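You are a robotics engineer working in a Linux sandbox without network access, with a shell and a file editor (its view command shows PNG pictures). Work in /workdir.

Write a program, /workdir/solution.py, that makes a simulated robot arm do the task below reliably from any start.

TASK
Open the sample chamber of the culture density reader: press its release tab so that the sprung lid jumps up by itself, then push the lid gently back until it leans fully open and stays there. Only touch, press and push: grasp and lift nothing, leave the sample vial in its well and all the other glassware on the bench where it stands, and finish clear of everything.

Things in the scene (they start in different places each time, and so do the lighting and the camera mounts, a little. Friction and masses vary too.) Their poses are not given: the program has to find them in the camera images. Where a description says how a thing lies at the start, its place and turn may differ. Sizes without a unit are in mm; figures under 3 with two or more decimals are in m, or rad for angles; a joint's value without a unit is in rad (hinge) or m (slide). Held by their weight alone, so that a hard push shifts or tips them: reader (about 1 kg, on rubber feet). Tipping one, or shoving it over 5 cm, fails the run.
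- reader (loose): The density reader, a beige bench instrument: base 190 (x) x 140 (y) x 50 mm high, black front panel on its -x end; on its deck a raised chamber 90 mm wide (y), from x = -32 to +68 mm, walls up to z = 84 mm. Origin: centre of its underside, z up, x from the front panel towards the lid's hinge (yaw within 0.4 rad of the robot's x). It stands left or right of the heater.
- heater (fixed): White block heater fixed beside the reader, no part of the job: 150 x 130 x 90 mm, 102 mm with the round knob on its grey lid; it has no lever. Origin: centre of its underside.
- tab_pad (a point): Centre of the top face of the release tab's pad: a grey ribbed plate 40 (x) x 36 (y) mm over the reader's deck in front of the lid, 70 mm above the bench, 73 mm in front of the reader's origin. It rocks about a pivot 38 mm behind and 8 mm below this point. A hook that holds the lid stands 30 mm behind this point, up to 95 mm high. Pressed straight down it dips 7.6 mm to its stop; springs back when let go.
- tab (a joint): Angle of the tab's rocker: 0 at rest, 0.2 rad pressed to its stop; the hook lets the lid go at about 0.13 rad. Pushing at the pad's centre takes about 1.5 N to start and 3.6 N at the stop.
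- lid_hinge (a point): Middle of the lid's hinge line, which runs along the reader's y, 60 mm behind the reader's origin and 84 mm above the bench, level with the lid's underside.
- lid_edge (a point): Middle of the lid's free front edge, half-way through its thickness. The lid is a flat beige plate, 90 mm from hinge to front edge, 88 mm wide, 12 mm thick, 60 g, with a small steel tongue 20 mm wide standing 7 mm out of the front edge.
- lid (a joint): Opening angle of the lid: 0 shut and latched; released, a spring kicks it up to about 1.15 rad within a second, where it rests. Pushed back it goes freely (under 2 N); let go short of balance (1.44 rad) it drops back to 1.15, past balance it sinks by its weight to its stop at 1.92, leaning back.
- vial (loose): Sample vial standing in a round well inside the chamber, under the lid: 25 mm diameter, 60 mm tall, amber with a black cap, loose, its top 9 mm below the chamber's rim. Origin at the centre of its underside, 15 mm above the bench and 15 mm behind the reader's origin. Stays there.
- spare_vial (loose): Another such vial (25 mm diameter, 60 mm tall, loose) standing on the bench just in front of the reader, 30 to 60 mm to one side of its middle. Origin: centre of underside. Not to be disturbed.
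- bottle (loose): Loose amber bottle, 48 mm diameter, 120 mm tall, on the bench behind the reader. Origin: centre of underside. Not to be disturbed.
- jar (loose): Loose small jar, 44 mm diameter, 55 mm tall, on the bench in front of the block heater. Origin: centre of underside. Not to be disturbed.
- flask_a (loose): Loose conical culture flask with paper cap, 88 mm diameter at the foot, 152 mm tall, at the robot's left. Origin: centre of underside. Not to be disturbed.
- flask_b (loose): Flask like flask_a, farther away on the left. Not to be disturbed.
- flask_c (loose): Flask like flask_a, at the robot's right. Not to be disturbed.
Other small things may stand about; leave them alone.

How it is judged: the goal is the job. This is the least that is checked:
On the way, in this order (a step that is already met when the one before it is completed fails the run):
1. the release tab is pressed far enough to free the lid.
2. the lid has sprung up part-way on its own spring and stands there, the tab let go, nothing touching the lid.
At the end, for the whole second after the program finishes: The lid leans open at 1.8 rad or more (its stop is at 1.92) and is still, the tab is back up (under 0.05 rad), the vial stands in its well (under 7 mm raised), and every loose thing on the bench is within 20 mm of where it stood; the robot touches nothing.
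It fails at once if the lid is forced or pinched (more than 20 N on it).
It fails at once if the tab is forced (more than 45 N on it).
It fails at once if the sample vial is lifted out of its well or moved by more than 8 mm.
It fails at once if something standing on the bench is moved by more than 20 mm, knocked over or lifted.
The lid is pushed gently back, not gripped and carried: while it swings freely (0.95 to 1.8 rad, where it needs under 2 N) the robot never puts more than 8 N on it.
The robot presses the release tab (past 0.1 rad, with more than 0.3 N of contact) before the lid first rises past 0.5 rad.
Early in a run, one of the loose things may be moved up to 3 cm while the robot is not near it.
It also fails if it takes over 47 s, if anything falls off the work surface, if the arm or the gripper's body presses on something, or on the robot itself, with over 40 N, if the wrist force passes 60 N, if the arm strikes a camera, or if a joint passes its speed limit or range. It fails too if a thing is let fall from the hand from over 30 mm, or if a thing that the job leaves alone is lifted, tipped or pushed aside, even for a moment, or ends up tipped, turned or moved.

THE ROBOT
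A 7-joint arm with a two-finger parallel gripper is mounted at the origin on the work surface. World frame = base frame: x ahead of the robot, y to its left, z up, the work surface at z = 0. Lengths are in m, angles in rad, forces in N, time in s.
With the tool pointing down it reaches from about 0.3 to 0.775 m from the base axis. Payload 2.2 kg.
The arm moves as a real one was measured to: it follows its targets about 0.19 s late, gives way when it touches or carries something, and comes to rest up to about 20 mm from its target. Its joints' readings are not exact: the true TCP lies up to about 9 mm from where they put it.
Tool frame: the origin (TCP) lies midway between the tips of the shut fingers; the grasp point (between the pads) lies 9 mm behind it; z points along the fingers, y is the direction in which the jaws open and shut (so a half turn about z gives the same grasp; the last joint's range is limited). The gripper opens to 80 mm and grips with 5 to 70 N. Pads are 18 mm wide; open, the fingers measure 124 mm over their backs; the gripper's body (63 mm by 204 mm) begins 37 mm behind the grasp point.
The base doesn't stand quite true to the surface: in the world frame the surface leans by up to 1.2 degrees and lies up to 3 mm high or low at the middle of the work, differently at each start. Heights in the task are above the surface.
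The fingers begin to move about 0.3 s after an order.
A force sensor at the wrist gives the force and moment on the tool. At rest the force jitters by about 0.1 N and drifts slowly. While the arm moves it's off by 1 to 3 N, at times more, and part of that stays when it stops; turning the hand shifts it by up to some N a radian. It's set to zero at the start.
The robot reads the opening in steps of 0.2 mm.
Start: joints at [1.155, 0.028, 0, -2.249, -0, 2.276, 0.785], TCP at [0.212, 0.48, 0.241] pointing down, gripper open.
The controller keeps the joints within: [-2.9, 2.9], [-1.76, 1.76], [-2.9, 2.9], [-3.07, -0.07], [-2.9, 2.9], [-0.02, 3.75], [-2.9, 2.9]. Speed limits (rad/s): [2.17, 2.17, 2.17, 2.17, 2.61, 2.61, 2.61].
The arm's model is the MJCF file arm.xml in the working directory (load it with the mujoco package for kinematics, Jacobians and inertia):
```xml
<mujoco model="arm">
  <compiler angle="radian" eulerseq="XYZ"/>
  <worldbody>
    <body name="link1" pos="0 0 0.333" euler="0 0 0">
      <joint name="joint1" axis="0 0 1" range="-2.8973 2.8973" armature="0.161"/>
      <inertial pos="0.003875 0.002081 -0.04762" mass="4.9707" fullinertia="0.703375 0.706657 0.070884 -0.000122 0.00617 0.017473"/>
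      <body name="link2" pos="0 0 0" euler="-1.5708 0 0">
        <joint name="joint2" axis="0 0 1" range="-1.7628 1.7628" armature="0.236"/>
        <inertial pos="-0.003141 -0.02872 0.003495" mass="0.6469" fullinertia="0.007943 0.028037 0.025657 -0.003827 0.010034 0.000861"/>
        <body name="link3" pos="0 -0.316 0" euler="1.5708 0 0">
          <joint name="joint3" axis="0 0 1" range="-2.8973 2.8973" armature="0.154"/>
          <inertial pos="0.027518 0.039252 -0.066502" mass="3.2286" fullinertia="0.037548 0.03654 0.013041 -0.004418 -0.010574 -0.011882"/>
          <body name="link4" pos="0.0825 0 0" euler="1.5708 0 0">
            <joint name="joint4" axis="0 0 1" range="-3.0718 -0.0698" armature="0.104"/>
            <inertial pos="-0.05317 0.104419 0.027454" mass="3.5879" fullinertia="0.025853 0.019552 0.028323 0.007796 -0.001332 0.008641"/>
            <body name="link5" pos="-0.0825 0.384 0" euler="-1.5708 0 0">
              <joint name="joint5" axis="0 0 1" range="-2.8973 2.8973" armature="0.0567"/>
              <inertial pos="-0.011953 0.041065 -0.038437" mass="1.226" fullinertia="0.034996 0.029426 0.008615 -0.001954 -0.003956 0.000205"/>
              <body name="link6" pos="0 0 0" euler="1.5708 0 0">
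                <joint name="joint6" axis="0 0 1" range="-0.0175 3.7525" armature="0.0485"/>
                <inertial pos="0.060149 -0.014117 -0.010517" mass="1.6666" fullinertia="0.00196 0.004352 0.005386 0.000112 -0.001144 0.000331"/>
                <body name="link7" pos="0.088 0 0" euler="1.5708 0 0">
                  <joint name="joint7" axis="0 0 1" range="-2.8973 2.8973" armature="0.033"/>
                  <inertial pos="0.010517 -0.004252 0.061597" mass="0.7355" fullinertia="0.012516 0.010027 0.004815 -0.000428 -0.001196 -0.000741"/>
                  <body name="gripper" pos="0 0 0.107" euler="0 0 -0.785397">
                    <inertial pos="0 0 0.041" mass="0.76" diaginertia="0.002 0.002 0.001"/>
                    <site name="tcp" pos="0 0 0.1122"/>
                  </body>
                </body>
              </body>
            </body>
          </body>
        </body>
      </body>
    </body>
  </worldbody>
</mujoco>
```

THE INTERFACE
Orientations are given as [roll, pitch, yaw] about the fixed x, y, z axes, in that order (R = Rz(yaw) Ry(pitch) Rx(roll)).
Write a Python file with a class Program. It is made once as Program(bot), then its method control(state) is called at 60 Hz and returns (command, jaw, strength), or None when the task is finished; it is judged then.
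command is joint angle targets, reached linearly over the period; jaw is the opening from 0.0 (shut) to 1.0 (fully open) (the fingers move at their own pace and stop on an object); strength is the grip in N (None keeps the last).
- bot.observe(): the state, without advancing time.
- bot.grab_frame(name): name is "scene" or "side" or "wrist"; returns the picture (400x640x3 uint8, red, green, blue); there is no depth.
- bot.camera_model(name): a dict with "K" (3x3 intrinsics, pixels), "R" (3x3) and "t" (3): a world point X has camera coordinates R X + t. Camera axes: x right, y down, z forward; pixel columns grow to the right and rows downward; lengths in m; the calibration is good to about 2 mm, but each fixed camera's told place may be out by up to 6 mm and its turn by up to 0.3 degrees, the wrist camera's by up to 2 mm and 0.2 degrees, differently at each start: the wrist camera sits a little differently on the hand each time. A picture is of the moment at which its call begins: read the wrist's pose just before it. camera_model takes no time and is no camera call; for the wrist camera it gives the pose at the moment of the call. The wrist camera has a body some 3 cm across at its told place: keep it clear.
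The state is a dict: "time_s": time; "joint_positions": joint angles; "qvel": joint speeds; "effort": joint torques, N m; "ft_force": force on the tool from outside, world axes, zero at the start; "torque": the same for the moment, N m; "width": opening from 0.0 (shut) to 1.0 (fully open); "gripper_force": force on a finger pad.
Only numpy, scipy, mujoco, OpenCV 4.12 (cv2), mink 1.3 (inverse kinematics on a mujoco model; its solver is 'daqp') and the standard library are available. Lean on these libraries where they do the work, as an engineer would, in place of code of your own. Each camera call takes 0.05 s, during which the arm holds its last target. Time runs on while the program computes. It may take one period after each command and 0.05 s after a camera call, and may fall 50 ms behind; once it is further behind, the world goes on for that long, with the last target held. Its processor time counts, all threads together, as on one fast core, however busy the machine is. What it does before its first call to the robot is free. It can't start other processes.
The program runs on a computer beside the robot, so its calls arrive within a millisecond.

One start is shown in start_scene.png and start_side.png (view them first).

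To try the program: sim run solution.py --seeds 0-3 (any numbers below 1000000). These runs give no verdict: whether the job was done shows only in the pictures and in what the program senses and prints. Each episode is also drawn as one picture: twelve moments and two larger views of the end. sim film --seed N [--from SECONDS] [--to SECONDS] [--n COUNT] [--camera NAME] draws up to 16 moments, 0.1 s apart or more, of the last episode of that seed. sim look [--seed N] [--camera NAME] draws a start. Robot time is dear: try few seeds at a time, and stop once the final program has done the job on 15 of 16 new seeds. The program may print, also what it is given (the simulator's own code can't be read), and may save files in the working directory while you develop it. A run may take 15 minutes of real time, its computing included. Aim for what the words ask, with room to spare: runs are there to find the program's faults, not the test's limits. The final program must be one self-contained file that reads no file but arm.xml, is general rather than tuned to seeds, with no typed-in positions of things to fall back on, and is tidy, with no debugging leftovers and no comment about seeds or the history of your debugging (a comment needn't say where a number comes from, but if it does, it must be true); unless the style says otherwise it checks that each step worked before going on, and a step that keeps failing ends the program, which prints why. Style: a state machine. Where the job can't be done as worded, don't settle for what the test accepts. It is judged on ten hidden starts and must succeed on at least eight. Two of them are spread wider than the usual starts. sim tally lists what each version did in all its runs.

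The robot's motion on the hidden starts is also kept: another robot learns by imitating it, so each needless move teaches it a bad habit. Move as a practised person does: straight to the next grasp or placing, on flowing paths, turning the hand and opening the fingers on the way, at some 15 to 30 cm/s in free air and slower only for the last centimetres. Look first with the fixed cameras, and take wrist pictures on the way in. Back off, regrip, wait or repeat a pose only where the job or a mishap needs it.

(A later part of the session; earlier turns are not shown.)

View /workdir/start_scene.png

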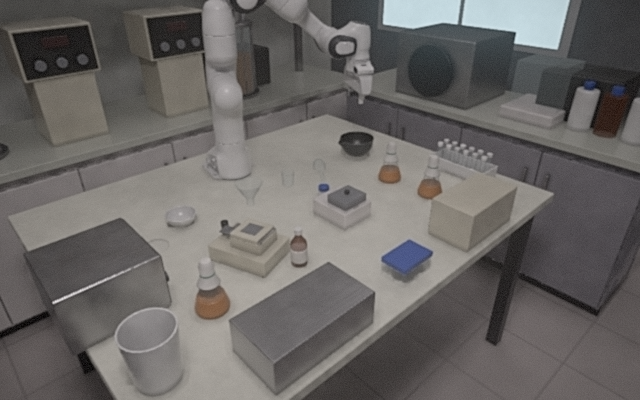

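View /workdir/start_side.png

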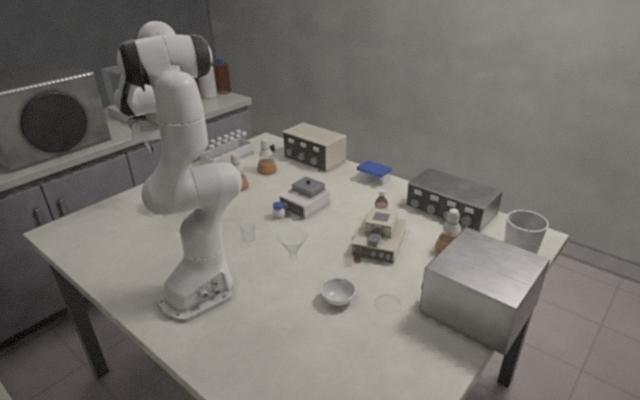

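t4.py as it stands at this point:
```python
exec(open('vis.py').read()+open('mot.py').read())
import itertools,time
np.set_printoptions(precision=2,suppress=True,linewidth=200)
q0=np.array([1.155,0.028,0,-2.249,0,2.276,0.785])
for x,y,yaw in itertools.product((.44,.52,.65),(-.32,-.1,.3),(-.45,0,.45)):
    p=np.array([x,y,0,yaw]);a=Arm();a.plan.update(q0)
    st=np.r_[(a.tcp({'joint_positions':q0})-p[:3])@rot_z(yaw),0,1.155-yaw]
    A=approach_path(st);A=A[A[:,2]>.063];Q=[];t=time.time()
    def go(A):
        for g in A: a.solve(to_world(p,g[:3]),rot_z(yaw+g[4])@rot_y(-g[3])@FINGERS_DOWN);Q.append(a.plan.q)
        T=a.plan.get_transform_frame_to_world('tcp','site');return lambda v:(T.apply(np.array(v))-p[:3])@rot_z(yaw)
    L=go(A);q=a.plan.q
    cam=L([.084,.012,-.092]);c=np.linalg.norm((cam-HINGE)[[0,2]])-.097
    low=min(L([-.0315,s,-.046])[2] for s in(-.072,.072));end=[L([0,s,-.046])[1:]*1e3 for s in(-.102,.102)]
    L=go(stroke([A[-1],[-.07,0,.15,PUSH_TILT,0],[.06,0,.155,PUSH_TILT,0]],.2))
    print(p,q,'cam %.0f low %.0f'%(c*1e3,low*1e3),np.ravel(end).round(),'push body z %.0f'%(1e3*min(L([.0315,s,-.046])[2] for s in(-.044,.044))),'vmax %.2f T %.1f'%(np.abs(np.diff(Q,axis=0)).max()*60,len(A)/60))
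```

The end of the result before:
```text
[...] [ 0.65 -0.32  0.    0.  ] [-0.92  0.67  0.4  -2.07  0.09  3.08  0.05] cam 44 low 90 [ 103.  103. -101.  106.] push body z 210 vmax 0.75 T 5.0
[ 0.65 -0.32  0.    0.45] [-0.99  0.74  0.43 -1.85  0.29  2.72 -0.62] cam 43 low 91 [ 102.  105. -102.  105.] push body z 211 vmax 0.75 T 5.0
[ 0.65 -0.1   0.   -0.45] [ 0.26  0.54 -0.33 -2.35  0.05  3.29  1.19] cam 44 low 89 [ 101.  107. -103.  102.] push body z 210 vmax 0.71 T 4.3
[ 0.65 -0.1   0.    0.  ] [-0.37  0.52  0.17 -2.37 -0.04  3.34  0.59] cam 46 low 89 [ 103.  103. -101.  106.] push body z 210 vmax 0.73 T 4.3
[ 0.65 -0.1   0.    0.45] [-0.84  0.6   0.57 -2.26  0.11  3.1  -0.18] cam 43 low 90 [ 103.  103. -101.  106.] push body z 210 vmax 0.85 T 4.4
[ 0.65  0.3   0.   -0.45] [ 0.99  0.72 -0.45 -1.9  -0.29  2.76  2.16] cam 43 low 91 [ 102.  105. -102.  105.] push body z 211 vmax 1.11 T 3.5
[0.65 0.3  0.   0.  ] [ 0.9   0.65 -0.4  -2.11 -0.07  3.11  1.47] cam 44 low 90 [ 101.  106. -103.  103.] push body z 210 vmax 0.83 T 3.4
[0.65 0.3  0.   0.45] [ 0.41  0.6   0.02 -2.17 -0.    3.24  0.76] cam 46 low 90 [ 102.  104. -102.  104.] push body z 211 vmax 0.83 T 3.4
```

```bash
cd /workdir; cat > t4.py <<'E'
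exec(open('vis.py').read()+open('mot.py').read())
import itertools,time,sys
np.set_printoptions(precision=2,suppress=True,linewidth=200)
q0=np.array([1.155,0.028,0,-2.249,0,2.276,0.785])
for cost,pre,PUSH_TILT in [(.18,0,.58),(.3,0,.58),(.25,1,.58),(.3,1,.58),(.3,1,.5),(.4,1,.5)]:
  res=[]
  for x,y,yaw in itertools.product((.44,.48,.54,.65),(-.32,-.1,.1,.3),(-.45,-.2,0,.2,.45)):
    p=np.array([x,y,0,yaw]);a=Arm();a.posture.set_cost([0,0,cost,0,cost,0,0])
    az=np.arctan2(y,x);a.plan.update(np.array([az,.4,0,-2.4,0,2.8,.785+az-yaw]))
    for _ in range(100):a.solve(to_world(p,np.array([PRESS_X,0,.07])),rot_z(yaw)@rot_y(-PRESS_TILT)@FINGERS_DOWN)
    goal=a.plan.q*pre
    a.plan.update(q0)
    st=np.r_[(a.tcp({'joint_positions':q0})-p[:3])@rot_z(yaw),0,1.155-yaw]
    A=approach_path(st);A=A[A[:,2]>.063];Q=[];t=time.time()
    def go(A,b):
        for k,g in enumerate(A):
            if b:a.posture.set_target(goal*(1-g[4]/st[4]))
            a.solve(to_world(p,g[:3]),rot_z(yaw+g[4])@rot_y(-g[3])@FINGERS_DOWN);Q.append(a.plan.q)
        T=a.plan.get_transform_frame_to_world('tcp','site');return lambda v:(T.apply(np.array(v))-p[:3])@rot_z(yaw)
    L=go(A,1);q=a.plan.q
    cam=L([.084,.012,-.092]);c=np.linalg.norm((cam-HINGE)[[0,2]])-.097
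    low=min(L([-.0315,s,-.046])[2] for s in(-.072,.072));end=min(L([0,s,-.046])[2] for s in(-.102,.102))
    L=go(stroke([A[-1],[-.07,0,.15,PUSH_TILT,0],[.06,0,.155,PUSH_TILT,0]],.16),0)
    v=np.abs(np.diff(Q,axis=0))*60
    res.append([c*1e3,low*1e3,end*1e3,1e3*min(L([.0315,s,-.046])[2] for s in(-.044,.044)),v[:len(A)].max(),v[len(A):].max(),v.sum()/60,np.abs(Q)[:,6].max()])
  print(cost,pre,PUSH_TILT,'\n',np.percentile(res,[0,50,90,100],axis=0))
E
python t4.py
```

```text
0.18 0 0.58 
 [[ 32.02  86.7   97.64 206.59   0.71   0.4    3.95   0.78]
 [ 44.46  89.49 102.61 209.86   1.22   0.55   9.19   0.96]
 [ 45.91  91.34 104.64 210.59   1.6    0.75  12.52   2.41]
 [ 46.11  94.89 105.48 210.73   1.6    1.6   15.45   2.83]]
0.3 0 0.58 
 [[ 12.25  82.92  91.09 200.72   0.66   0.4    3.78   0.78]
 [ 42.75  88.12 100.52 208.66   1.06   0.54   7.98   0.89]
 [ 45.8   92.66 104.39 210.41   1.6    0.93  11.86   2.08]
 [ 45.99 101.89 106.81 210.7    1.6    1.6   14.07   2.63]]
0.25 1 0.58 
 [[ 42.25  86.39  99.08 205.36   0.69   0.34   3.82   0.78]
 [ 45.44  89.64 103.52 210.19   1.18   0.53   8.18   0.89]
 [ 45.94  90.21 104.29 210.67   1.6    0.69  11.96   2.01]
 [ 46.14  91.43 104.76 210.74   1.6    0.9   13.81   2.75]]
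0.3 1 0.58 
 [[ 42.23  84.72  96.54 204.08   0.68   0.35   3.78   0.78]
 [ 44.94  89.28 102.94 209.89   1.14   0.52   7.81   0.89]
 [ 45.91  90.37 104.2  210.6    1.6    0.69  11.23   1.84]
 [ 46.11  91.37 104.68 210.73   1.6    0.91  13.25   2.74]]
0.3 1 0.5 
 [[ 42.23  84.72  96.54 202.38   0.68   0.35   3.96   0.78]
 [ 44.94  89.28 102.94 209.82   1.14   0.58   8.04   0.89]
 [ 45.91  90.37 104.2  210.43   1.6    0.7   11.41   1.83]
 [ 46.11  91.37 104.68 210.47   1.6    0.98  13.47   2.73]]
0.4 1 0.5 
 [[ 36.65  82.16  92.15 200.21   0.65   0.35   3.91   0.78]
 [ 43.67  88.58 101.53 208.93   1.1    0.55   7.41   0.89]
 [ 45.85  91.   104.06 210.3    1.6    0.67  10.46   1.74]
 [ 46.03  93.35 104.98 210.46   1.6    0.98  12.5    2.67]]
```

```bash
cd /workdir; python - <<'E'
v=open('vis.py').read()
v=v[v.index('def rot_z'):]
head='''"""Open the density reader's sample chamber: press the release tab, then push the lid back.

The fixed cameras find the reader by fitting a box model to the pictures' edges; the wrist camera
corrects that pose on the way in. The shut fingers do both the press and the push. The hand leans
back all the while, which keeps its body and its camera out of the lid's swing.

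States: locate > approach > press > release > await_lid > push > withdraw > confirm.
"""
from collections import deque

import cv2
import mink
import mujoco
import numpy as np
from scipy.interpolate import BSpline
from scipy.spatial.transform import Rotation

# The reader's shape in its own frame: boxes as (low corner, high corner).
BASE = np.array([[-95, -70, 3], [95, 70, 50]]) * 1e-3
CHAMBER = np.array([[-32, -45, 50], [68, 45, 84]]) * 1e-3
LID = np.array([[-30, -44, 84], [60, 44, 96]]) * 1e-3
LABEL = np.array([[-9, -22, 96], [39, 22, 96]]) * 1e-3
PAD = np.array([[-93, -18, 70], [-53, 18, 70]]) * 1e-3
HINGE = np.array([0.060, 0.0, 0.084])
LID_SPRUNG, LID_OPEN = 1.15, 1.8

# What a fit must score to be believed.
MIN_BEIGE, MIN_SUPPORT_FAR, MIN_SUPPORT_NEAR = 0.04, 0.25, 0.3

# Motion. A waypoint is (x, y, z, backward tilt, turn) of the tool in the reader's frame.
PERIOD, LAG = 1 / 60, 0.19
FREE_SPEED, PRESS_SPEED, PUSH_SPEED, ACCELERATION = 0.28, 0.025, 0.06, 0.6
MAX_JOINT_SPEED = 1.6
TRIM_GAIN = 2.0
PRESS_X, PRESS_TILT = -0.077, 0.47
PUSH_Z, PUSH_TILT, PUSH_ANGLE = 0.155, 0.58, 1.70
TIP_REACH = 0.008               # how far the fingertips' front corner stands ahead of the TCP
LOOK_HEIGHTS = (0.21, 0.165, 0.125)
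PRESS_FORCE, PUSH_FORCE_LIMIT = 6.0, 6.0
MAX_TRIES = 3
FINGERS_DOWN = np.diag([1.0, -1.0, -1.0])

ABOVE_TAB = np.array([PRESS_X, 0, 0.155, PRESS_TILT, 0])
THROUGH_TAB = np.array([PRESS_X, 0, 0.035, PRESS_TILT, 0])
BEFORE_LID = np.array([-0.015, 0, PUSH_Z, PUSH_TILT, 0])
LID_TIPPED = np.array([HINGE[0] - (PUSH_Z - HINGE[2]) / np.tan(PUSH_ANGLE) - TIP_REACH,
                       0, PUSH_Z, PUSH_TILT, 0])
CLEAR = np.array([0.0, 0, 0.20, PUSH_TILT, 0])


# ---------------------------------------------------------------- vision

'''
tail='''

# ---------------------------------------------------------------- motion

class Arm:
    """Turns waypoints into joint targets and trims away the arm's standing error."""

    def __init__(self):
        model = mujoco.MjModel.from_xml_path("arm.xml")
        self.plan, self.scratch = mink.Configuration(model), mink.Configuration(model)
        self.tool = mink.FrameTask("tcp", "site", position_cost=30.0, orientation_cost=1.0)
        # Restraining joints 3 and 5 keeps the elbow up and the wrist from flipping.
        self.posture = mink.PostureTask(model, cost=[0, 0, 0.3, 0, 0.3, 0, 0])
        self.limits = [mink.ConfigurationLimit(model, min_distance_from_limits=0.07)]
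        self.trim = np.zeros(7)
        self.history = deque(maxlen=30)

    def tool_pose(self, joints):
        self.scratch.update(joints)
        return self.scratch.get_transform_frame_to_world("tcp", "site")

    def step_towards(self, configuration, pose, waypoint):
        rotation = rot_z(pose[3] + waypoint[4]) @ rot_y(-waypoint[3]) @ FINGERS_DOWN
        self.tool.set_target(mink.SE3.from_rotation_and_translation(
            mink.SO3.from_matrix(rotation), to_world(pose, waypoint[:3])))
        speed = mink.solve_ik(configuration, [self.tool, self.posture], PERIOD, "daqp",
                              damping=0.3, limits=self.limits)
        speed /= max(1.0, np.abs(speed).max() / MAX_JOINT_SPEED)
        configuration.integrate_inplace(speed, PERIOD)

    def posture_at(self, pose, waypoint):
        """Joint angles for the waypoint, with as little elbow swing as will do."""
        bearing = np.arctan2(pose[1], pose[0])
        self.scratch.update(np.array([bearing, 0.4, 0, -2.4, 0, 2.8, 0.785 + bearing - pose[3]]))
        self.posture.set_target(np.zeros(7))
        for _ in range(80):
            self.step_towards(self.scratch, pose, waypoint)
        return self.scratch.q

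    def command(self, state, pose, waypoint, trim_gain):
        self.step_towards(self.plan, pose, waypoint)
        self.history.append(np.append(state["time_s"], self.plan.q))
        times, *joints = np.array(self.history).T
        due = np.array([np.interp(state["time_s"] - LAG, times, q) for q in joints])
        self.trim += trim_gain * PERIOD * (due - state["joint_positions"])
        self.trim = np.clip(self.trim, -0.05, 0.05)
        return self.plan.q + self.trim


def stroke(corners, slow_length=0.0, slow_speed=FREE_SPEED):
    """Waypoints, one per period, on a curve that rounds the corners and may end slowly."""
    degree = min(len(corners) - 1, 3)
    knots = np.pad(np.linspace(0, 1, len(corners) - degree + 1), degree, mode="edge")
    curve = BSpline(knots, np.array(corners), degree)
    u = np.linspace(0, 1, 400)
    steps = np.linalg.norm(np.diff(curve(u), axis=0) * [1, 1, 1, 0.2, 0.2], axis=1)
    done = np.append(0, np.cumsum(steps))
    left = done[-1] - done
    speeds = np.sqrt(np.minimum(2 * ACCELERATION * np.minimum(done, left),
                                slow_speed ** 2 + ACCELERATION * np.maximum(left - slow_length, 0)))
    speeds = np.minimum(speeds, FREE_SPEED)
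    times = np.append(0, np.cumsum(2 * steps / (speeds[1:] + speeds[:-1] + 1e-9)))
    return deque(curve(np.interp(np.arange(PERIOD, times[-1] + PERIOD, PERIOD), times, u)))


# ---------------------------------------------------------------- state machine

class Program:
    """Each state is a method, run once a period, that returns the next state (None ends)."""

    def __init__(self, bot):
        cv2.setNumThreads(1)
        self.bot, self.arm = bot, Arm()
        self.sensed = bot.observe()
        self.arm.plan.update(self.sensed["joint_positions"])
        self.state, self.entering, self.entered_at = self.locate, True, 0.0
        self.failures = {}
        self.reader = None          # latest estimate of the reader's pose
        self.frame = None           # the pose that the arm steers by; glides to the estimate
        self.waypoint, self.path = None, deque()
        self.start_turn, self.press_posture = None, None
        self.looks, self.sighted = deque(), False
        self.forces, self.force_zero = deque(maxlen=12), np.zeros(3)
        self.lid = None             # lid angle at the previous look

    def control(self, state):
        self.sensed = state
        self.forces.append(state["ft_force"])
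        following = self.state()
        if following is None:
            return None
        state = self.bot.observe()
        self.entering = following != self.state
        if self.entering:
            self.state, self.entered_at = following, state["time_s"]
        if self.reader is None:
            return self.arm.plan.q, 1.0, None
        if self.path:
            self.waypoint = self.path.popleft()
        self.frame += 0.12 * (self.reader - self.frame)
        gain = 0.0 if self.state in (self.press, self.hold) else TRIM_GAIN
        return self.arm.command(state, self.frame, self.waypoint, gain), 0.0, 20.0

    def look(self, name):
        model = self.bot.camera_model(name)
        return View(self.bot.grab_frame(name), model)

    def lid_angle(self):
        views = [self.look(name) for name in ("wrist", "scene", "side")]
        angles = np.arange(0, 2.05, 0.04)
        return angles[lid_supports(views, self.reader, angles).argmax()]

    def elapsed(self):
        return self.sensed["time_s"] - self.entered_at

    def height(self):
        """Height of the TCP above the reader's underside."""
        return self.arm.tool_pose(self.sensed["joint_positions"]).translation()[2] - self.reader[2]

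    def contact_force(self):
        return np.mean(list(self.forces)[-3:], axis=0) - self.force_zero

    def retry(self, state, reason):
        """Go to `state` for another try, or end the program if this keeps going wrong."""
        self.failures[reason] = self.failures.get(reason, 0) + 1
        if self.failures[reason] >= MAX_TRIES:
            print(f"Giving up: {reason}.")
            return None
        print(f"Trying again: {reason}.")
        return state

    def locate(self):
        """Find the reader with the fixed cameras and plan one sweep from here to the tab."""
        self.reader = find_reader([self.look("scene"), self.look("side")])
        if self.reader is None:
            return self.retry(self.locate, "the fixed cameras don't show the reader")
        self.frame = self.reader.copy()
        self.press_posture = self.arm.posture_at(self.reader, (ABOVE_TAB + THROUGH_TAB) / 2)
        tool = self.arm.tool_pose(self.arm.plan.q)
        self.start_turn = tool.rotation().compute_yaw_radians() - self.reader[3]
        self.waypoint = np.append((tool.translation() - self.reader[:3]) @ rot_z(self.reader[3]),
                                  [0, self.start_turn])
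        overhead = ABOVE_TAB + [0, 0, 0.095, 0, 0]
        midway = (self.waypoint + overhead) / 2 * [1, 1, 1, 0.4, 1]
        self.path = stroke([self.waypoint, midway, overhead, ABOVE_TAB, THROUGH_TAB],
                           0.05, PRESS_SPEED)
        self.looks = deque(LOOK_HEIGHTS)
        return self.approach

    def approach(self):
        """Sweep down towards the tab, correcting the reader's pose from wrist pictures."""
        self.arm.posture.set_target(self.press_posture * (1 - self.waypoint[4] / self.start_turn))
        if self.looks and self.height() < self.looks[0]:
            self.looks.popleft()
            fit = track_reader(self.look("wrist"), self.reader)
            if fit is not None:
                self.reader, self.sighted = fit, True
        if self.height() < PAD[1, 2] + 0.010:
            return self.press
        return self.approach

    def press(self):
        """Go on down slowly until the tab pushes back harder than its spring can."""
        if self.entering:
            self.force_zero = np.median(self.forces, axis=0)
        if self.contact_force()[2] > PRESS_FORCE or not self.path:
            self.path.clear()
            return self.hold
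        return self.press

    def hold(self):
        return self.release if self.elapsed() > 0.1 else self.hold

    def release(self):
        if self.entering:
            self.path = stroke([self.waypoint, ABOVE_TAB, BEFORE_LID])
        return self.release if self.path else self.await_lid

    def await_lid(self):
        print("lid", self.lid_angle())
        return self.await_lid if self.elapsed() < 0.2 else self.push

    def push(self):
        if self.entering:
            self.force_zero = np.median(self.forces, axis=0)
            self.path = stroke([self.waypoint, LID_TIPPED], 0.06, PUSH_SPEED)
        if np.linalg.norm(self.contact_force()) > PUSH_FORCE_LIMIT or not self.path:
            return self.withdraw
        return self.push

    def withdraw(self):
        if self.entering:
            self.path = stroke([self.waypoint, self.waypoint - [0.03, 0, 0, 0, 0], CLEAR])
        return self.withdraw if self.path else self.confirm

    def confirm(self):
        print("lid", self.lid_angle())
        return self.confirm if self.elapsed() < 0.2 else None
'''
open('solution.py','w').write(head+v+tail)
E
cat > wrap.txt <<'E'

import pickle as _pk
_P=Program
class Program(_P):
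    def __init__(s,bot):
        s.log=[];s.pics=[];super().__init__(bot)
        s.key="%06d"%(int(abs(bot.camera_model('scene')['t'][0])*1e9)%1000000)
    def look(s,name):
        t=s.bot.observe()['time_s'];m=s.bot.camera_model(name);im=s.bot.grab_frame(name)
        s.pics.append((t,s.state.__name__,name,im,m,s.reader));return View(im,m)
    def control(s,st):
        n=s.state.__name__;r=super().control(st)
        if s.reader is not None: s.log.append((n,st,s.arm.plan.q,s.arm.trim.copy(),s.waypoint,s.reader))
        if r is None:
            print('key',s.key);_pk.dump((s.log,s.pics),open(f'/workdir/data/r_{s.key}.pkl','wb'))
        return r
E
cat > dev.sh <<'E'
cat solution.py wrap.txt $2 > dev.py; sim run dev.py --seeds $1 | tee out.txt
awk '/^seed/{s=$2;sub(":","",s)} /key/{print "mv data/r_"$2".pkl data/r"s".pkl"}' out.txt | sh
E
sh dev.sh 0-1
```

```text
seed 0: ran (9.73 s, 0.1 s of it while the program computed)
  peaks (forces smoothed over 0.04 s; joint_speed as a share of its limit): {'wrist_N': 11.12, 'joint_speed': 0.34}
  printed:
    lid 1.12
    lid 1.0
    lid 1.0
    lid 1.08
    lid 1.12
    lid 1.04
    key 149256
seed 1: ran (11.19 s, 0.11 s of it while the program computed)
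  peaks (forces smoothed over 0.04 s; joint_speed as a share of its limit): {'wrist_N': 8.21, 'joint_speed': 0.4}
  printed:
    lid 0.0
    lid 1.28
    lid 1.16
    lid 2.04
    lid 2.04
    lid 2.04
    key 733471
seed 0 drawn, picture: /workdir/pics/film_14_0.png
seed 1 drawn, picture: /workdir/pics/film_14_1.png
2 run
```

View /workdir/pics/film_14_0.png

```bash
cd /workdir; cat > an.py <<'E'
from solution import *
import pickle,sys
np.set_printoptions(precision=1,suppress=True,linewidth=200)
a=Arm()
for s in sys.argv[2:]:
    log,pics=pickle.load(open(f'data/r{s}.pkl','rb'));p=log[-1][-1]
    L=lambda q:(a.tool_pose(q).translation()-p[:3])@rot_z(p[3])*1e3
    for n,st,q,tr,w,r in log[::int(sys.argv[1])]:
        if L(q)[2]<235:print('%.2f %-9s'%(st['time_s'],n),'plan',L(q),'cmd',L(q+tr),'is',L(st['joint_positions']),'F',st['ft_force']@rot_z(p[3]))
E
cat > pv.py <<'E'
from solution import *
import pickle,sys
np.set_printoptions(precision=4,suppress=True,linewidth=200)
out=[]
for s in sys.argv[1:]:
    log,pics=pickle.load(open(f'data/r{s}.pkl','rb'));seen=set()
    for t,n,c,im,m,r in pics:
        if c!='wrist' or n in seen: continue
        v=View(im,m);a=im[...,::-1].copy()
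        if n=='approach':
            f=track_reader(v,r);print(s,t,r,f,None if f is None else pose_support([v],f))
            f=r if f is None else f
            for p in v.project(to_world(f,visible_edges(v,f)[0])): cv2.circle(a,tuple(p.round().astype(int).tolist()),1,(0,0,255),-1)
        else: seen.add(n)
        cv2.putText(a,f'{s} {n} {t:.1f}',(5,20),0,.7,(255,0,0),2);out.append(a)
while len(out)%3: out.append(out[0]*0)
cv2.imwrite('m.png',np.vstack([np.hstack(out[i:i+3]) for i in range(0,len(out),3)]))
E
python an.py 8 0 1; python pv.py 0 1
```

View /workdir/m.png

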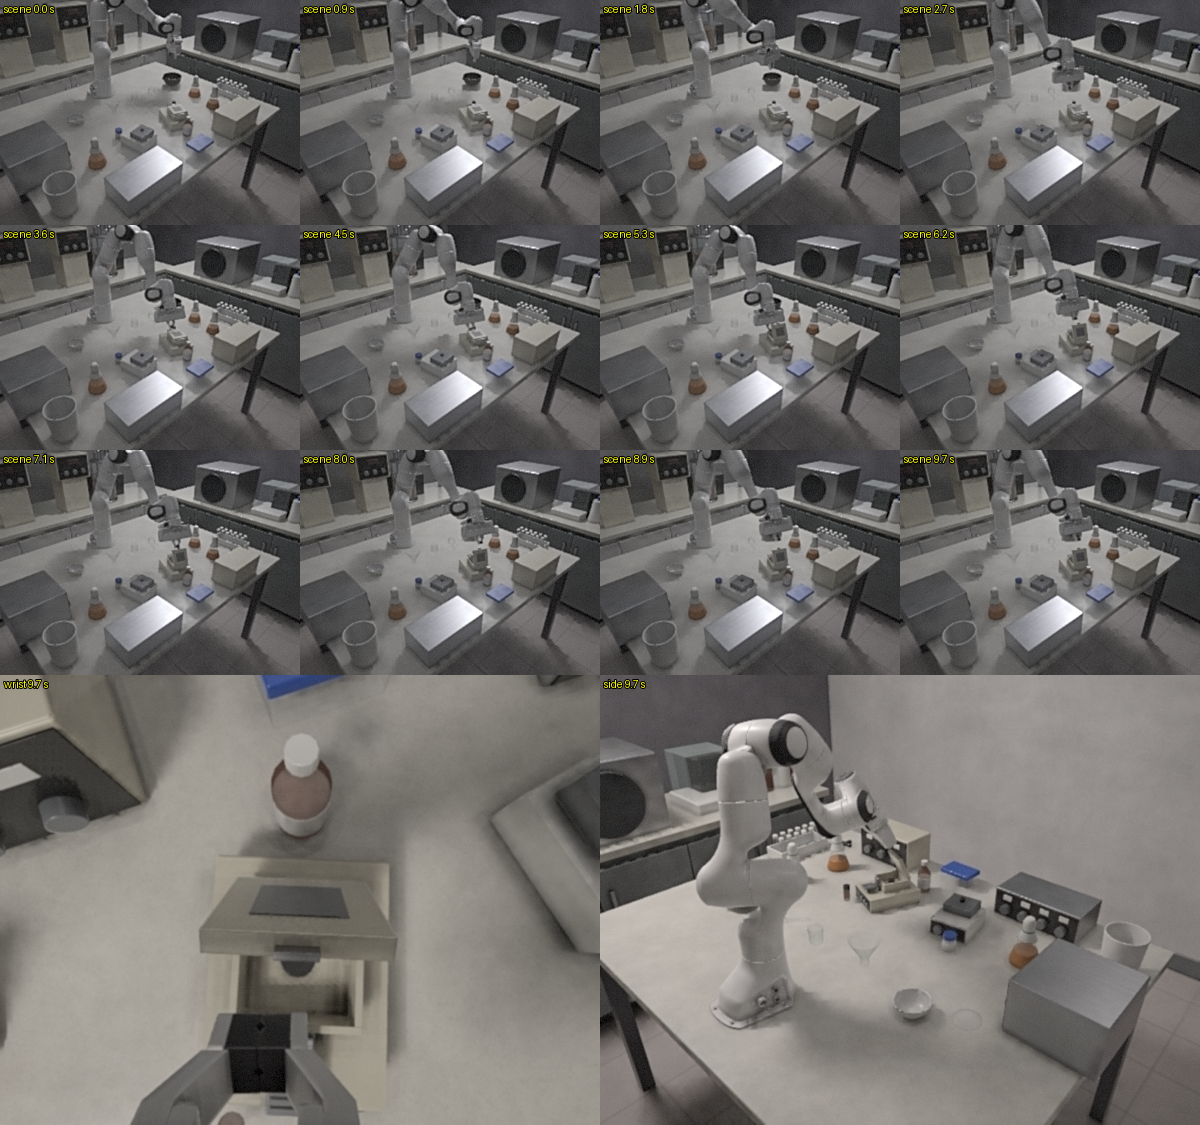

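```text
0.00 locate    plan [-483.8  196.5  223.6] cmd [-483.7  196.4  223.6] is [-484.2  196.7  223.6] F [0. 0. 0.]
0.33 approach  plan [-479.2  194.2  223.8] cmd [-479.1  194.2  223.9] is [-484.2  196.6  223.4] F [-0.1  0.   0.1]
0.47 approach  plan [-466.7  188.1  224.5] cmd [-466.4  187.9  224.7] is [-483.5  196.2  222.6] F [-0.8 -0.   0.1]
0.60 approach  plan [-446.4  178.2  225.5] cmd [-445.4  177.5  226.2] is [-476.4  194.2  220.8] F [-1.5 -0.   0.1]
0.73 approach  plan [-420.   165.3  226.8] cmd [-418.4  162.9  228.7] is [-458.9  190.1  218.3] F [-1.4 -0.1 -0.2]
0.87 approach  plan [-392.9  152.   228.1] cmd [-391.6  147.1  231.6] is [-432.4  180.9  217.8] F [-0.2  0.1 -0.8]
1.00 approach  plan [-366.   138.9  229.3] cmd [-366.   131.2  234.3] is [-402.   166.7  220.5] F [ 0.7  0.6 -0.7]
1.13 approach  plan [-339.   125.7  230.4] cmd [-341.2  116.3  236.3] is [-373.3  149.9  224.7] F [ 1.1  0.8 -0.1]
1.27 approach  plan [-312.1  112.5  231.4] cmd [-316.5  102.3  235.5] is [-347.8  132.8  228.4] F [0.5 0.  0.2]
1.40 approach  plan [-285.3   99.4  232. ] cmd [-291.1   89.6  235.6] is [-323.8  116.4  230.1] F [ 0.5  0.8 -0.1]
1.53 approach  plan [-258.5   86.3  232.3] cmd [-264.9   77.8  236.2] is [-299.5  101.5  230.1] F [ 0.3  0.1 -0.2]
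1.67 approach  plan [-231.9   73.3  232. ] cmd [-238.1   66.2  236.4] is [-274.1   88.1  230.1] F [ 1.9 -0.7  0.4]
1.80 approach  plan [-205.3   60.3  230.8] cmd [-211.1   54.6  235.9] is [-247.8   75.5  230.5] F [ 0.7 -0.1  0.1]
1.93 approach  plan [-178.9   47.4  228.2] cmd [-184.1   42.9  233.6] is [-221.6   62.4  231.5] F [ 2.4 -0.1  0.6]
2.07 approach  plan [-152.9   34.7  223.1] cmd [-157.1   31.6  228.1] is [-196.2   48.5  233.1] F [ 2.  -1.1  0.4]
2.20 approach  plan [-127.7   22.3  213.1] cmd [-130.5   20.9  216.8] is [-171.9   34.2  231.5] F [ 1.1 -1.5  1.2]
2.33 approach  plan [-106.    11.7  193.2] cmd [-106.6   12.2  195.1] is [-149.3   19.7  223.5] F [ 1.5 -0.1  1.2]
2.47 approach  plan [-94.2   6.  164.7] cmd [-91.9   8.5 164.7] is [-127.4    7.5  209. ] F [ 1.7 -1.1  1.6]
2.65 approach  plan [-83.3   2.6 140.1] cmd [-78.4   7.1 137.8] is [-103.4   -2.7  174.7] F [ 2.8 -2.   0.2]
2.83 approach  plan [-78.2   1.  118.9] cmd [-71.8   7.2 116.1] is [-88.9  -2.2 141.5] F [ 2.2 -0.7  0.2]
2.97 approach  plan [-76.6   0.3 102.3] cmd [-69.    7.6 100.6] is [-81.8  -1.4 122.4] F [ 2.3 -1.   1.1]
3.15 approach  plan [-76.9   0.2  91.4] cmd [-68.7   7.6  91.1] is [-77.5   0.8 101.3] F [ 2.1 -1.2  0.1]
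3.28 approach  plan [-77.    0.1  85.2] cmd [-68.5   7.1  86.6] is [-76.1   2.8  91.4] F [ 2.  -1.4  0.5]
3.42 approach  plan [-77.    0.1  81.8] cmd [-68.8   6.1  84.3] is [-74.9   4.1  84.6] F [ 1.5 -1.5  0.8]
3.55 approach  plan [-77.    0.1  78.5] cmd [-69.4   4.8  81.8] is [-74.    4.5  80.4] F [ 2.  -1.4  0.4]
3.68 press     plan [-77.    0.1  75.2] cmd [-69.4   4.7  78.7] is [-73.1   4.3  78.2] F [ 1.8 -1.2  0.8]
3.82 press     plan [-77.    0.1  71.9] cmd [-69.3   4.6  75.4] is [-72.3   3.7  76.5] F [ 2.1 -1.1  0.9]
3.95 press     plan [-77.    0.   68.6] cmd [-69.3   4.6  72.1] is [-71.8   3.1  74.3] F [ 1.8 -1.1  0.7]
4.08 press     plan [-77.    0.   65.2] cmd [-69.3   4.6  68.8] is [-71.5   2.3  71.5] F [ 2.  -1.4  0.9]
4.22 press     plan [-77.    0.   61.9] cmd [-69.2   4.6  65.4] is [-71.4   1.5  68.3] F [ 2.1 -1.3  1.1]
4.35 press     plan [-77.    0.   58.6] cmd [-69.2   4.6  62.1] is [-71.4   1.5  65.9] F [ 0.6 -1.6  2.4]
4.48 press     plan [-77.    0.   55.2] cmd [-69.2   4.6  58.8] is [-71.8   1.5  63.8] F [ 0.6 -1.2  2.8]
4.62 press     plan [-77.    0.   51.9] cmd [-69.1   4.6  55.5] is [-72.1   1.6  61.5] F [ 1.  -1.4  3.2]
4.75 press     plan [-77.    0.   48.6] cmd [-69.1   4.6  52.1] is [-72.3   1.6  59.1] F [ 1.5 -1.4  3.9]
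4.88 hold      plan [-77.    0.   46.5] cmd [-69.1   4.5  50.1] is [-72.    1.9  57.6] F [-2.5 -3.6 10.2]
5.02 release   plan [-77.    0.   47.8] cmd [-69.9   4.2  49.7] is [-72.    1.9  57.5] F [-3.  -4.1 10.4]
5.15 release   plan [-76.8   0.   58.5] cmd [-71.    3.7  57.4] is [-72.    2.   57.5] F [-2.9 -4.4 10.4]
5.28 release   plan [-75.2   0.   79.7] cmd [-70.6   3.6  76.8] is [-72.    2.1  57.7] F [-2.3 -4.7  8.7]
5.42 release   plan [-68.7   0.  110.9] cmd [-65.3   3.4 109. ] is [-71.3   3.   60.5] F [-1.1 -2.8  1.7]
5.55 release   plan [-51.8   0.  140.5] cmd [-50.3   2.1 142.9] is [-66.7   4.1  74.8] F [ 0.9 -1.3  0.1]
5.68 release   plan [-31.6   0.1 152.6] cmd [-31.7  -0.7 161.6] is [-54.6   6.6 105.7] F [ 2.  -0.2  1.5]
5.82 release   plan [-18.3   0.1 154.9] cmd [-18.9  -3.4 168.8] is [-39.5   6.9 139.5] F [ 2.3 -1.2  2.3]
5.95 release   plan [-14.9   0.1 154.9] cmd [-15.1  -5.  167.7] is [-25.3   1.4 160.2] F [ 3.1 -1.   2.8]
6.53 push      plan [-12.8   0.1 154.9] cmd [-12.3  -3.3 165.5] is [-17.6  -6.3 163.2] F [ 1.8 -1.4  1. ]
6.67 push      plan [ -2.4   0.  155. ] cmd [ -1.1  -1.6 163.6] is [-17.4  -6.4 162.5] F [ 1.7 -1.4  0.9]
6.80 push      plan [  6.   0. 155.] cmd [  8.4   0.1 161.7] is [-13.8  -5.2 162.1] F [ 1.2 -1.5  0.8]
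6.93 push      plan [ 14.   0. 155.] cmd [ 18.4   1.4 159.6] is [ -5.2  -4.3 161.5] F [ 1.5 -1.2  1.4]
7.07 push      plan [ 22.   0. 155.] cmd [ 28.    2.4 157.8] is [  4.7  -3.6 159.6] F [ 1.5 -1.4  1.3]
7.20 push      plan [ 30.   0. 155.] cmd [ 37.1   3.1 156.7] is [ 14.6  -2.8 157.1] F [ 1.5 -1.3  1. ]
7.33 withdraw  plan [ 32.7   0.  155. ] cmd [ 40.5   3.6 156. ] is [ 25.1  -2.1 158.6] F [-0.6 -4.4  7.2]
7.47 withdraw  plan [ 22.3   0.  157.1] cmd [ 30.4   4.4 156.8] is [ 34.   -2.7 161.7] F [ 0.8 -2.7  6.5]
7.60 withdraw  plan [  7.3   0.  171.4] cmd [ 14.7   5.3 170.5] is [ 35.1  -2.2 161.8] F [ 0.4 -4.7  7.2]
7.73 withdraw  plan [  1.4   0.  190.3] cmd [  5.1   6.  188.9] is [ 31.7  -0.2 162.2] F [ 2.2 -1.9  0.5]
7.87 withdraw  plan [  0.2   0.1 199.3] cmd [ -1.7   4.7 199.9] is [ 21.6   8.7 168.5] F [ 1.8 -0.8  0.6]
0.00 locate    plan [-22.8 845.9 232.7] cmd [-22.8 845.9 232.7] is [-22.8 846.6 232.7] F [0. 0. 0.]
0.34 approach  plan [-23.2 839.9 232.7] cmd [-23.2 839.7 232.7] is [-22.8 846.6 232.5] F [0.1 0.1 0.4]
0.47 approach  plan [-24.3 823.  232.9] cmd [-24.3 822.4 233.1] is [-23.5 845.4 231.1] F [0.  0.8 0.5]
0.61 approach  plan [-26.1 795.6 233.1] cmd [-26.2 793.8 234. ] is [-23.  838.3 227.2] F [-0.   1.6 -0.3]
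0.74 approach  plan [-28.4 759.9 233.3] cmd [-29.9 755.6 235.6] is [-20.4 819.5 223.7] F [ 0.2  2.  -1.1]
0.88 approach  plan [-30.8 723.3 233.6] cmd [-35.  716.3 236.9] is [-17.7 786.9 223.5] F [-0.1  1.  -0.3]
1.01 approach  plan [-33.1 686.8 233.8] cmd [-41.7 677.4 234.6] is [-17.4 745.2 226.4] F [-0.2  0.   0.6]
1.14 approach  plan [-35.5 650.3 234.1] cmd [-44.1 642.4 234.1] is [-22.2 702.3 229.3] F [-0.9  0.2 -0.8]
1.27 approach  plan [-37.9 613.8 234.3] cmd [-46.6 607.3 233.5] is [-29.7 663.5 229.7] F [0.2 0.5 0.7]
1.41 approach  plan [-40.3 577.3 234.4] cmd [-49.1 571.7 232.8] is [-35.7 627.6 229.2] F [ 0.3  0.2 -0.1]
1.54 approach  plan [-42.6 540.8 234.5] cmd [-51.8 535.7 232. ] is [-40.  591.9 228.6] F [-0.5  0.4  0.3]
1.68 approach  plan [-45.  504.3 234.6] cmd [-54.4 499.7 231.7] is [-43.7 555.5 228.1] F [-1.2  1.1  0.2]
1.81 approach  plan [-47.4 467.9 234.5] cmd [-56.6 463.9 232.1] is [-47.4 518.9 228. ] F [-0.4  1.1  0.7]
1.94 approach  plan [-49.7 431.4 234.3] cmd [-58.4 428.2 233.2] is [-51.1 482.6 228.5] F [ 1.1  0.7 -0.6]
2.08 approach  plan [-52.1 395.1 234. ] cmd [-59.7 392.5 234.5] is [-54.4 446.7 229.8] F [ 0.2  0.1 -0.2]
2.21 approach  plan [-54.4 358.7 233.5] cmd [-60.9 356.6 235.3] is [-57.3 411.  231.6] F [ 1.   0.9 -0.6]
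2.34 approach  plan [-56.8 322.4 232.7] cmd [-61.6 320.3 235.3] is [-62.3 375.6 233.2] F [-0.3  0.6  0.4]
2.48 approach  plan [-59.1 286.1 231.6] cmd [-61.3 283.4 234.2] is [-68.5 341.2 234.3] F [-1.   0.  -0.5]
2.61 approach  plan [-61.5 249.9 230.1] cmd [-60.3 245.6 231.6] is [-72.  307.2 235.7] F [-1.1  0.6  1. ]
2.74 approach  plan [-63.8 213.7 228. ] cmd [-59.6 207.  227.2] is [-72.7 272.3 236.3] F [-1.5  0.1  1.5]
2.88 approach  plan [-66.2 177.7 224.9] cmd [-59.9 168.5 221.4] is [-72.1 235.9 234.4] F [-0.8  1.1 -0.2]
3.01 approach  plan [-68.5 141.8 220.6] cmd [-60.9 130.2 215.6] is [-71.5 198.3 229.8] F [-1.6  0.7 -0.2]
3.14 approach  plan [-70.8 106.3 214.1] cmd [-62.6  92.2 211.1] is [-71.6 160.3 223.1] F [-1.   0.1  0. ]
3.27 approach  plan [-73.   71.6 203.9] cmd [-65.   56.2 201.8] is [-72.3 122.  216.5] F [-0.1  0.2 -0.9]
3.41 approach  plan [-75.1  40.1 186.4] cmd [-67.6  24.2 184.6] is [-73.9  85.2 209.1] F [-0.5 -0.6  0.4]
3.59 approach  plan [-76.3  18.2 163.3] cmd [-69.1   2.2 161.7] is [-77.6  39.9 190.3] F [-1.4 -0.4 -0.7]
3.73 approach  plan [-76.5   6.8 141.8] cmd [-69.   -9.2 140.8] is [-79.4  17.7 169. ] F [-0.7 -0.2 -1.3]
3.91 approach  plan [-76.6   2.6 120.2] cmd [-68.8 -11.9 119.9] is [-77.4   0.7 142.3] F [-2.1  0.2 -1.1]
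4.04 approach  plan [-76.7   0.9 103. ] cmd [-68.8 -11.7 103.7] is [-75.7  -4.3 125.7] F [-1.1  0.3 -0.3]
4.22 approach  plan [-76.9   0.5  91.9] cmd [-69.4 -10.4  93.1] is [-74.1  -5.  103.8] F [-1.1 -0.1 -1.2]
4.36 approach  plan [-76.9   0.3  85.4] cmd [-70.1  -9.2  87.3] is [-73.6  -4.6  92.9] F [-0.7 -0.1  0. ]
4.49 approach  plan [-77.    0.3  82.1] cmd [-70.9  -8.   84.7] is [-73.6  -4.1  85.7] F [-1.1  0.5 -0.4]
4.62 approach  plan [-77.    0.2  78.8] cmd [-71.7  -6.9  81.9] is [-73.8  -3.9  81.7] F [-0.9 -0.  -0.3]
4.76 press     plan [-77.    0.1  75.5] cmd [-72.3  -6.1  78.9] is [-74.   -4.   79.6] F [-1.1 -0.  -0.2]
4.89 press     plan [-77.    0.1  72.2] cmd [-72.3  -6.2  75.6] is [-74.1  -4.   77.8] F [-1.1  0.2 -0.2]
5.03 press     plan [-77.    0.1  68.8] cmd [-72.2  -6.3  72.4] is [-74.1  -3.8  75.3] F [-1.3  0.1 -0.1]
5.16 press     plan [-77.    0.   65.5] cmd [-72.2  -6.3  69.1] is [-74.3  -3.7  72.3] F [-1.6  0.1  1.3]
5.29 press     plan [-77.    0.   62.2] cmd [-72.2  -6.4  65.8] is [-74.6  -3.7  69.9] F [-1.8  0.4  1.5]
5.42 press     plan [-77.    0.   58.8] cmd [-72.1  -6.4  62.5] is [-74.9  -3.7  67.6] F [-1.6  0.2  1.7]
5.56 press     plan [-77.   -0.   55.5] cmd [-72.1  -6.5  59.2] is [-75.   -3.7  65. ] F [-1.  -0.1  2.4]
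5.69 press     plan [-77.   -0.   52.6] cmd [-72.1  -6.5  56.3] is [-74.9  -3.8  62.9] F [-3.3  1.9  7.5]
5.83 release   plan [-77.   -0.   52.8] cmd [-72.2  -6.2  55.9] is [-74.8  -4.   62.9] F [-3.3  2.4  7.1]
5.96 release   plan [-76.9  -0.   59.3] cmd [-72.7  -5.1  59.7] is [-74.8  -4.   62.9] F [-3.3  2.6  7.3]
6.09 release   plan [-76.   -0.   76.6] cmd [-72.5  -4.2  74.4] is [-74.8  -4.   63.1] F [-3.8  2.8  5.7]
6.22 release   plan [-71.5  -0.  104.2] cmd [-68.9  -3.4 101.1] is [-74.5  -4.4  64.1] F [-4.   3.1  1.6]
6.36 release   plan [-56.9  -0.  135.9] cmd [-55.3  -1.8 135.6] is [-72.2  -6.1  72.9] F [-2.6  1.4 -1.3]
6.49 release   plan [-36.   -0.1 151.4] cmd [-34.9   1.  157.2] is [-62.9  -7.9  97.7] F [-1.8 -0.4 -1.9]
6.62 release   plan [-20.7  -0.1 154.8] cmd [-19.2   3.8 166.6] is [-47.   -8.2 130.7] F [-1.2 -0.5 -0. ]
6.76 release   plan [-15.   -0.1 155. ] cmd [-12.7   5.6 168.8] is [-29.   -3.7 154.1] F [-0.7 -0.2  1.3]
7.34 push      plan [-14.2  -0.1 155. ] cmd [-12.    4.7 167.3] is [-13.3   5.  162.4] F [-1.3  0.2 -0.4]
7.47 push      plan [ -5.2  -0.1 155. ] cmd [ -3.4   3.4 165.5] is [-13.4   5.  162.4] F [-1.4  0.  -0.1]
7.61 push      plan [  4.   -0.1 155. ] cmd [  5.7   2.  163.6] is [-12.4   5.  161.8] F [-2.   0.2 -0.6]
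7.74 push      plan [ 12.   -0.1 155. ] cmd [ 15.    0.6 161.8] is [ -5.7   5.3 161.4] F [-1.9 -0.2  0.5]
7.88 push      plan [ 20.   -0.1 155. ] cmd [ 24.3  -0.8 160. ] is [  4.1   5.7 160.5] F [-1.3  0.4 -0.5]
8.01 push      plan [ 28.  -0. 155.] cmd [ 33.1  -2.2 158.6] is [ 13.9   5.6 159. ] F [-1.6  0.7 -0.1]
8.14 push      plan [ 36.  -0. 155.] cmd [ 41.7  -3.5 157.6] is [ 22.8   4.9 157.4] F [-1.5  0.3 -0.1]
8.28 push      plan [ 44.  -0. 155.] cmd [ 50.2  -4.5 157.1] is [ 31.    3.4 156.2] F [-2.   0.4 -0.2]
8.41 push      plan [ 52.  -0. 155.] cmd [ 58.6  -5.1 156.9] is [ 39.4   2.1 155.3] F [-1.3  0.  -0.1]
8.54 push      plan [ 59.7  -0.  155. ] cmd [ 66.6  -5.3 156.8] is [ 48.1   1.4 154.8] F [-1.6  0.6 -0.7]
8.68 withdraw  plan [ 60.9  -0.  155. ] cmd [ 67.9  -5.6 156.9] is [ 56.6   1.1 154.5] F [-1.5  0.2 -0.7]
8.81 withdraw  plan [ 53.   -0.  155.8] cmd [ 59.8  -6.  158.1] is [ 62.5   1.  154.1] F [-0.6  0.1 -0.4]
8.94 withdraw  plan [ 35.8  -0.  162.9] cmd [ 41.9  -6.5 165.7] is [ 62.   -0.1 153.4] F [-1.2  0.6 -0.7]
9.07 withdraw  plan [ 15.9  -0.1 180. ] cmd [ 19.5  -5.8 183.8] is [ 55.8  -5.9 153.9] F [-0.5  0.5 -1.2]
9.21 withdraw  plan [  4.4  -0.1 193.9] cmd [  3.8  -2.4 199.2] is [ 40.  -15.1 160.7] F [-0.6 -0.1 -0.6]
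9.34 withdraw  plan [  0.2  -0.1 199.8] cmd [ -4.5   2.8 207.7] is [ 20.3 -19.  176.3] F [-2.2 -0.7 -0.7]
0 2.5167 [ 0.581   0.1217  0.0086 -0.447 ] [ 0.5938  0.1202  0.0133 -0.3773] 0.6008681654930115
0 2.7167 [ 0.5938  0.1202  0.0133 -0.3773] [ 0.5931  0.1198  0.0131 -0.3796] 0.5519895553588867
0 2.9667 [ 0.5931  0.1198  0.0131 -0.3796] [ 0.5918  0.1211  0.0147 -0.3712] 0.5040104985237122
1 3.525 [ 0.536  -0.3    -0.0051  0.3507] [ 0.538  -0.3028  0.005   0.3598] 0.6532002091407776
1 3.7583 [ 0.538  -0.3028  0.005   0.3598] [ 0.5378 -0.3026  0.0038  0.3609] 0.6460781097412109
1 4.075 [ 0.5378 -0.3026  0.0038  0.3609] [ 0.5373 -0.3019  0.0056  0.3674] 0.5084431171417236
```

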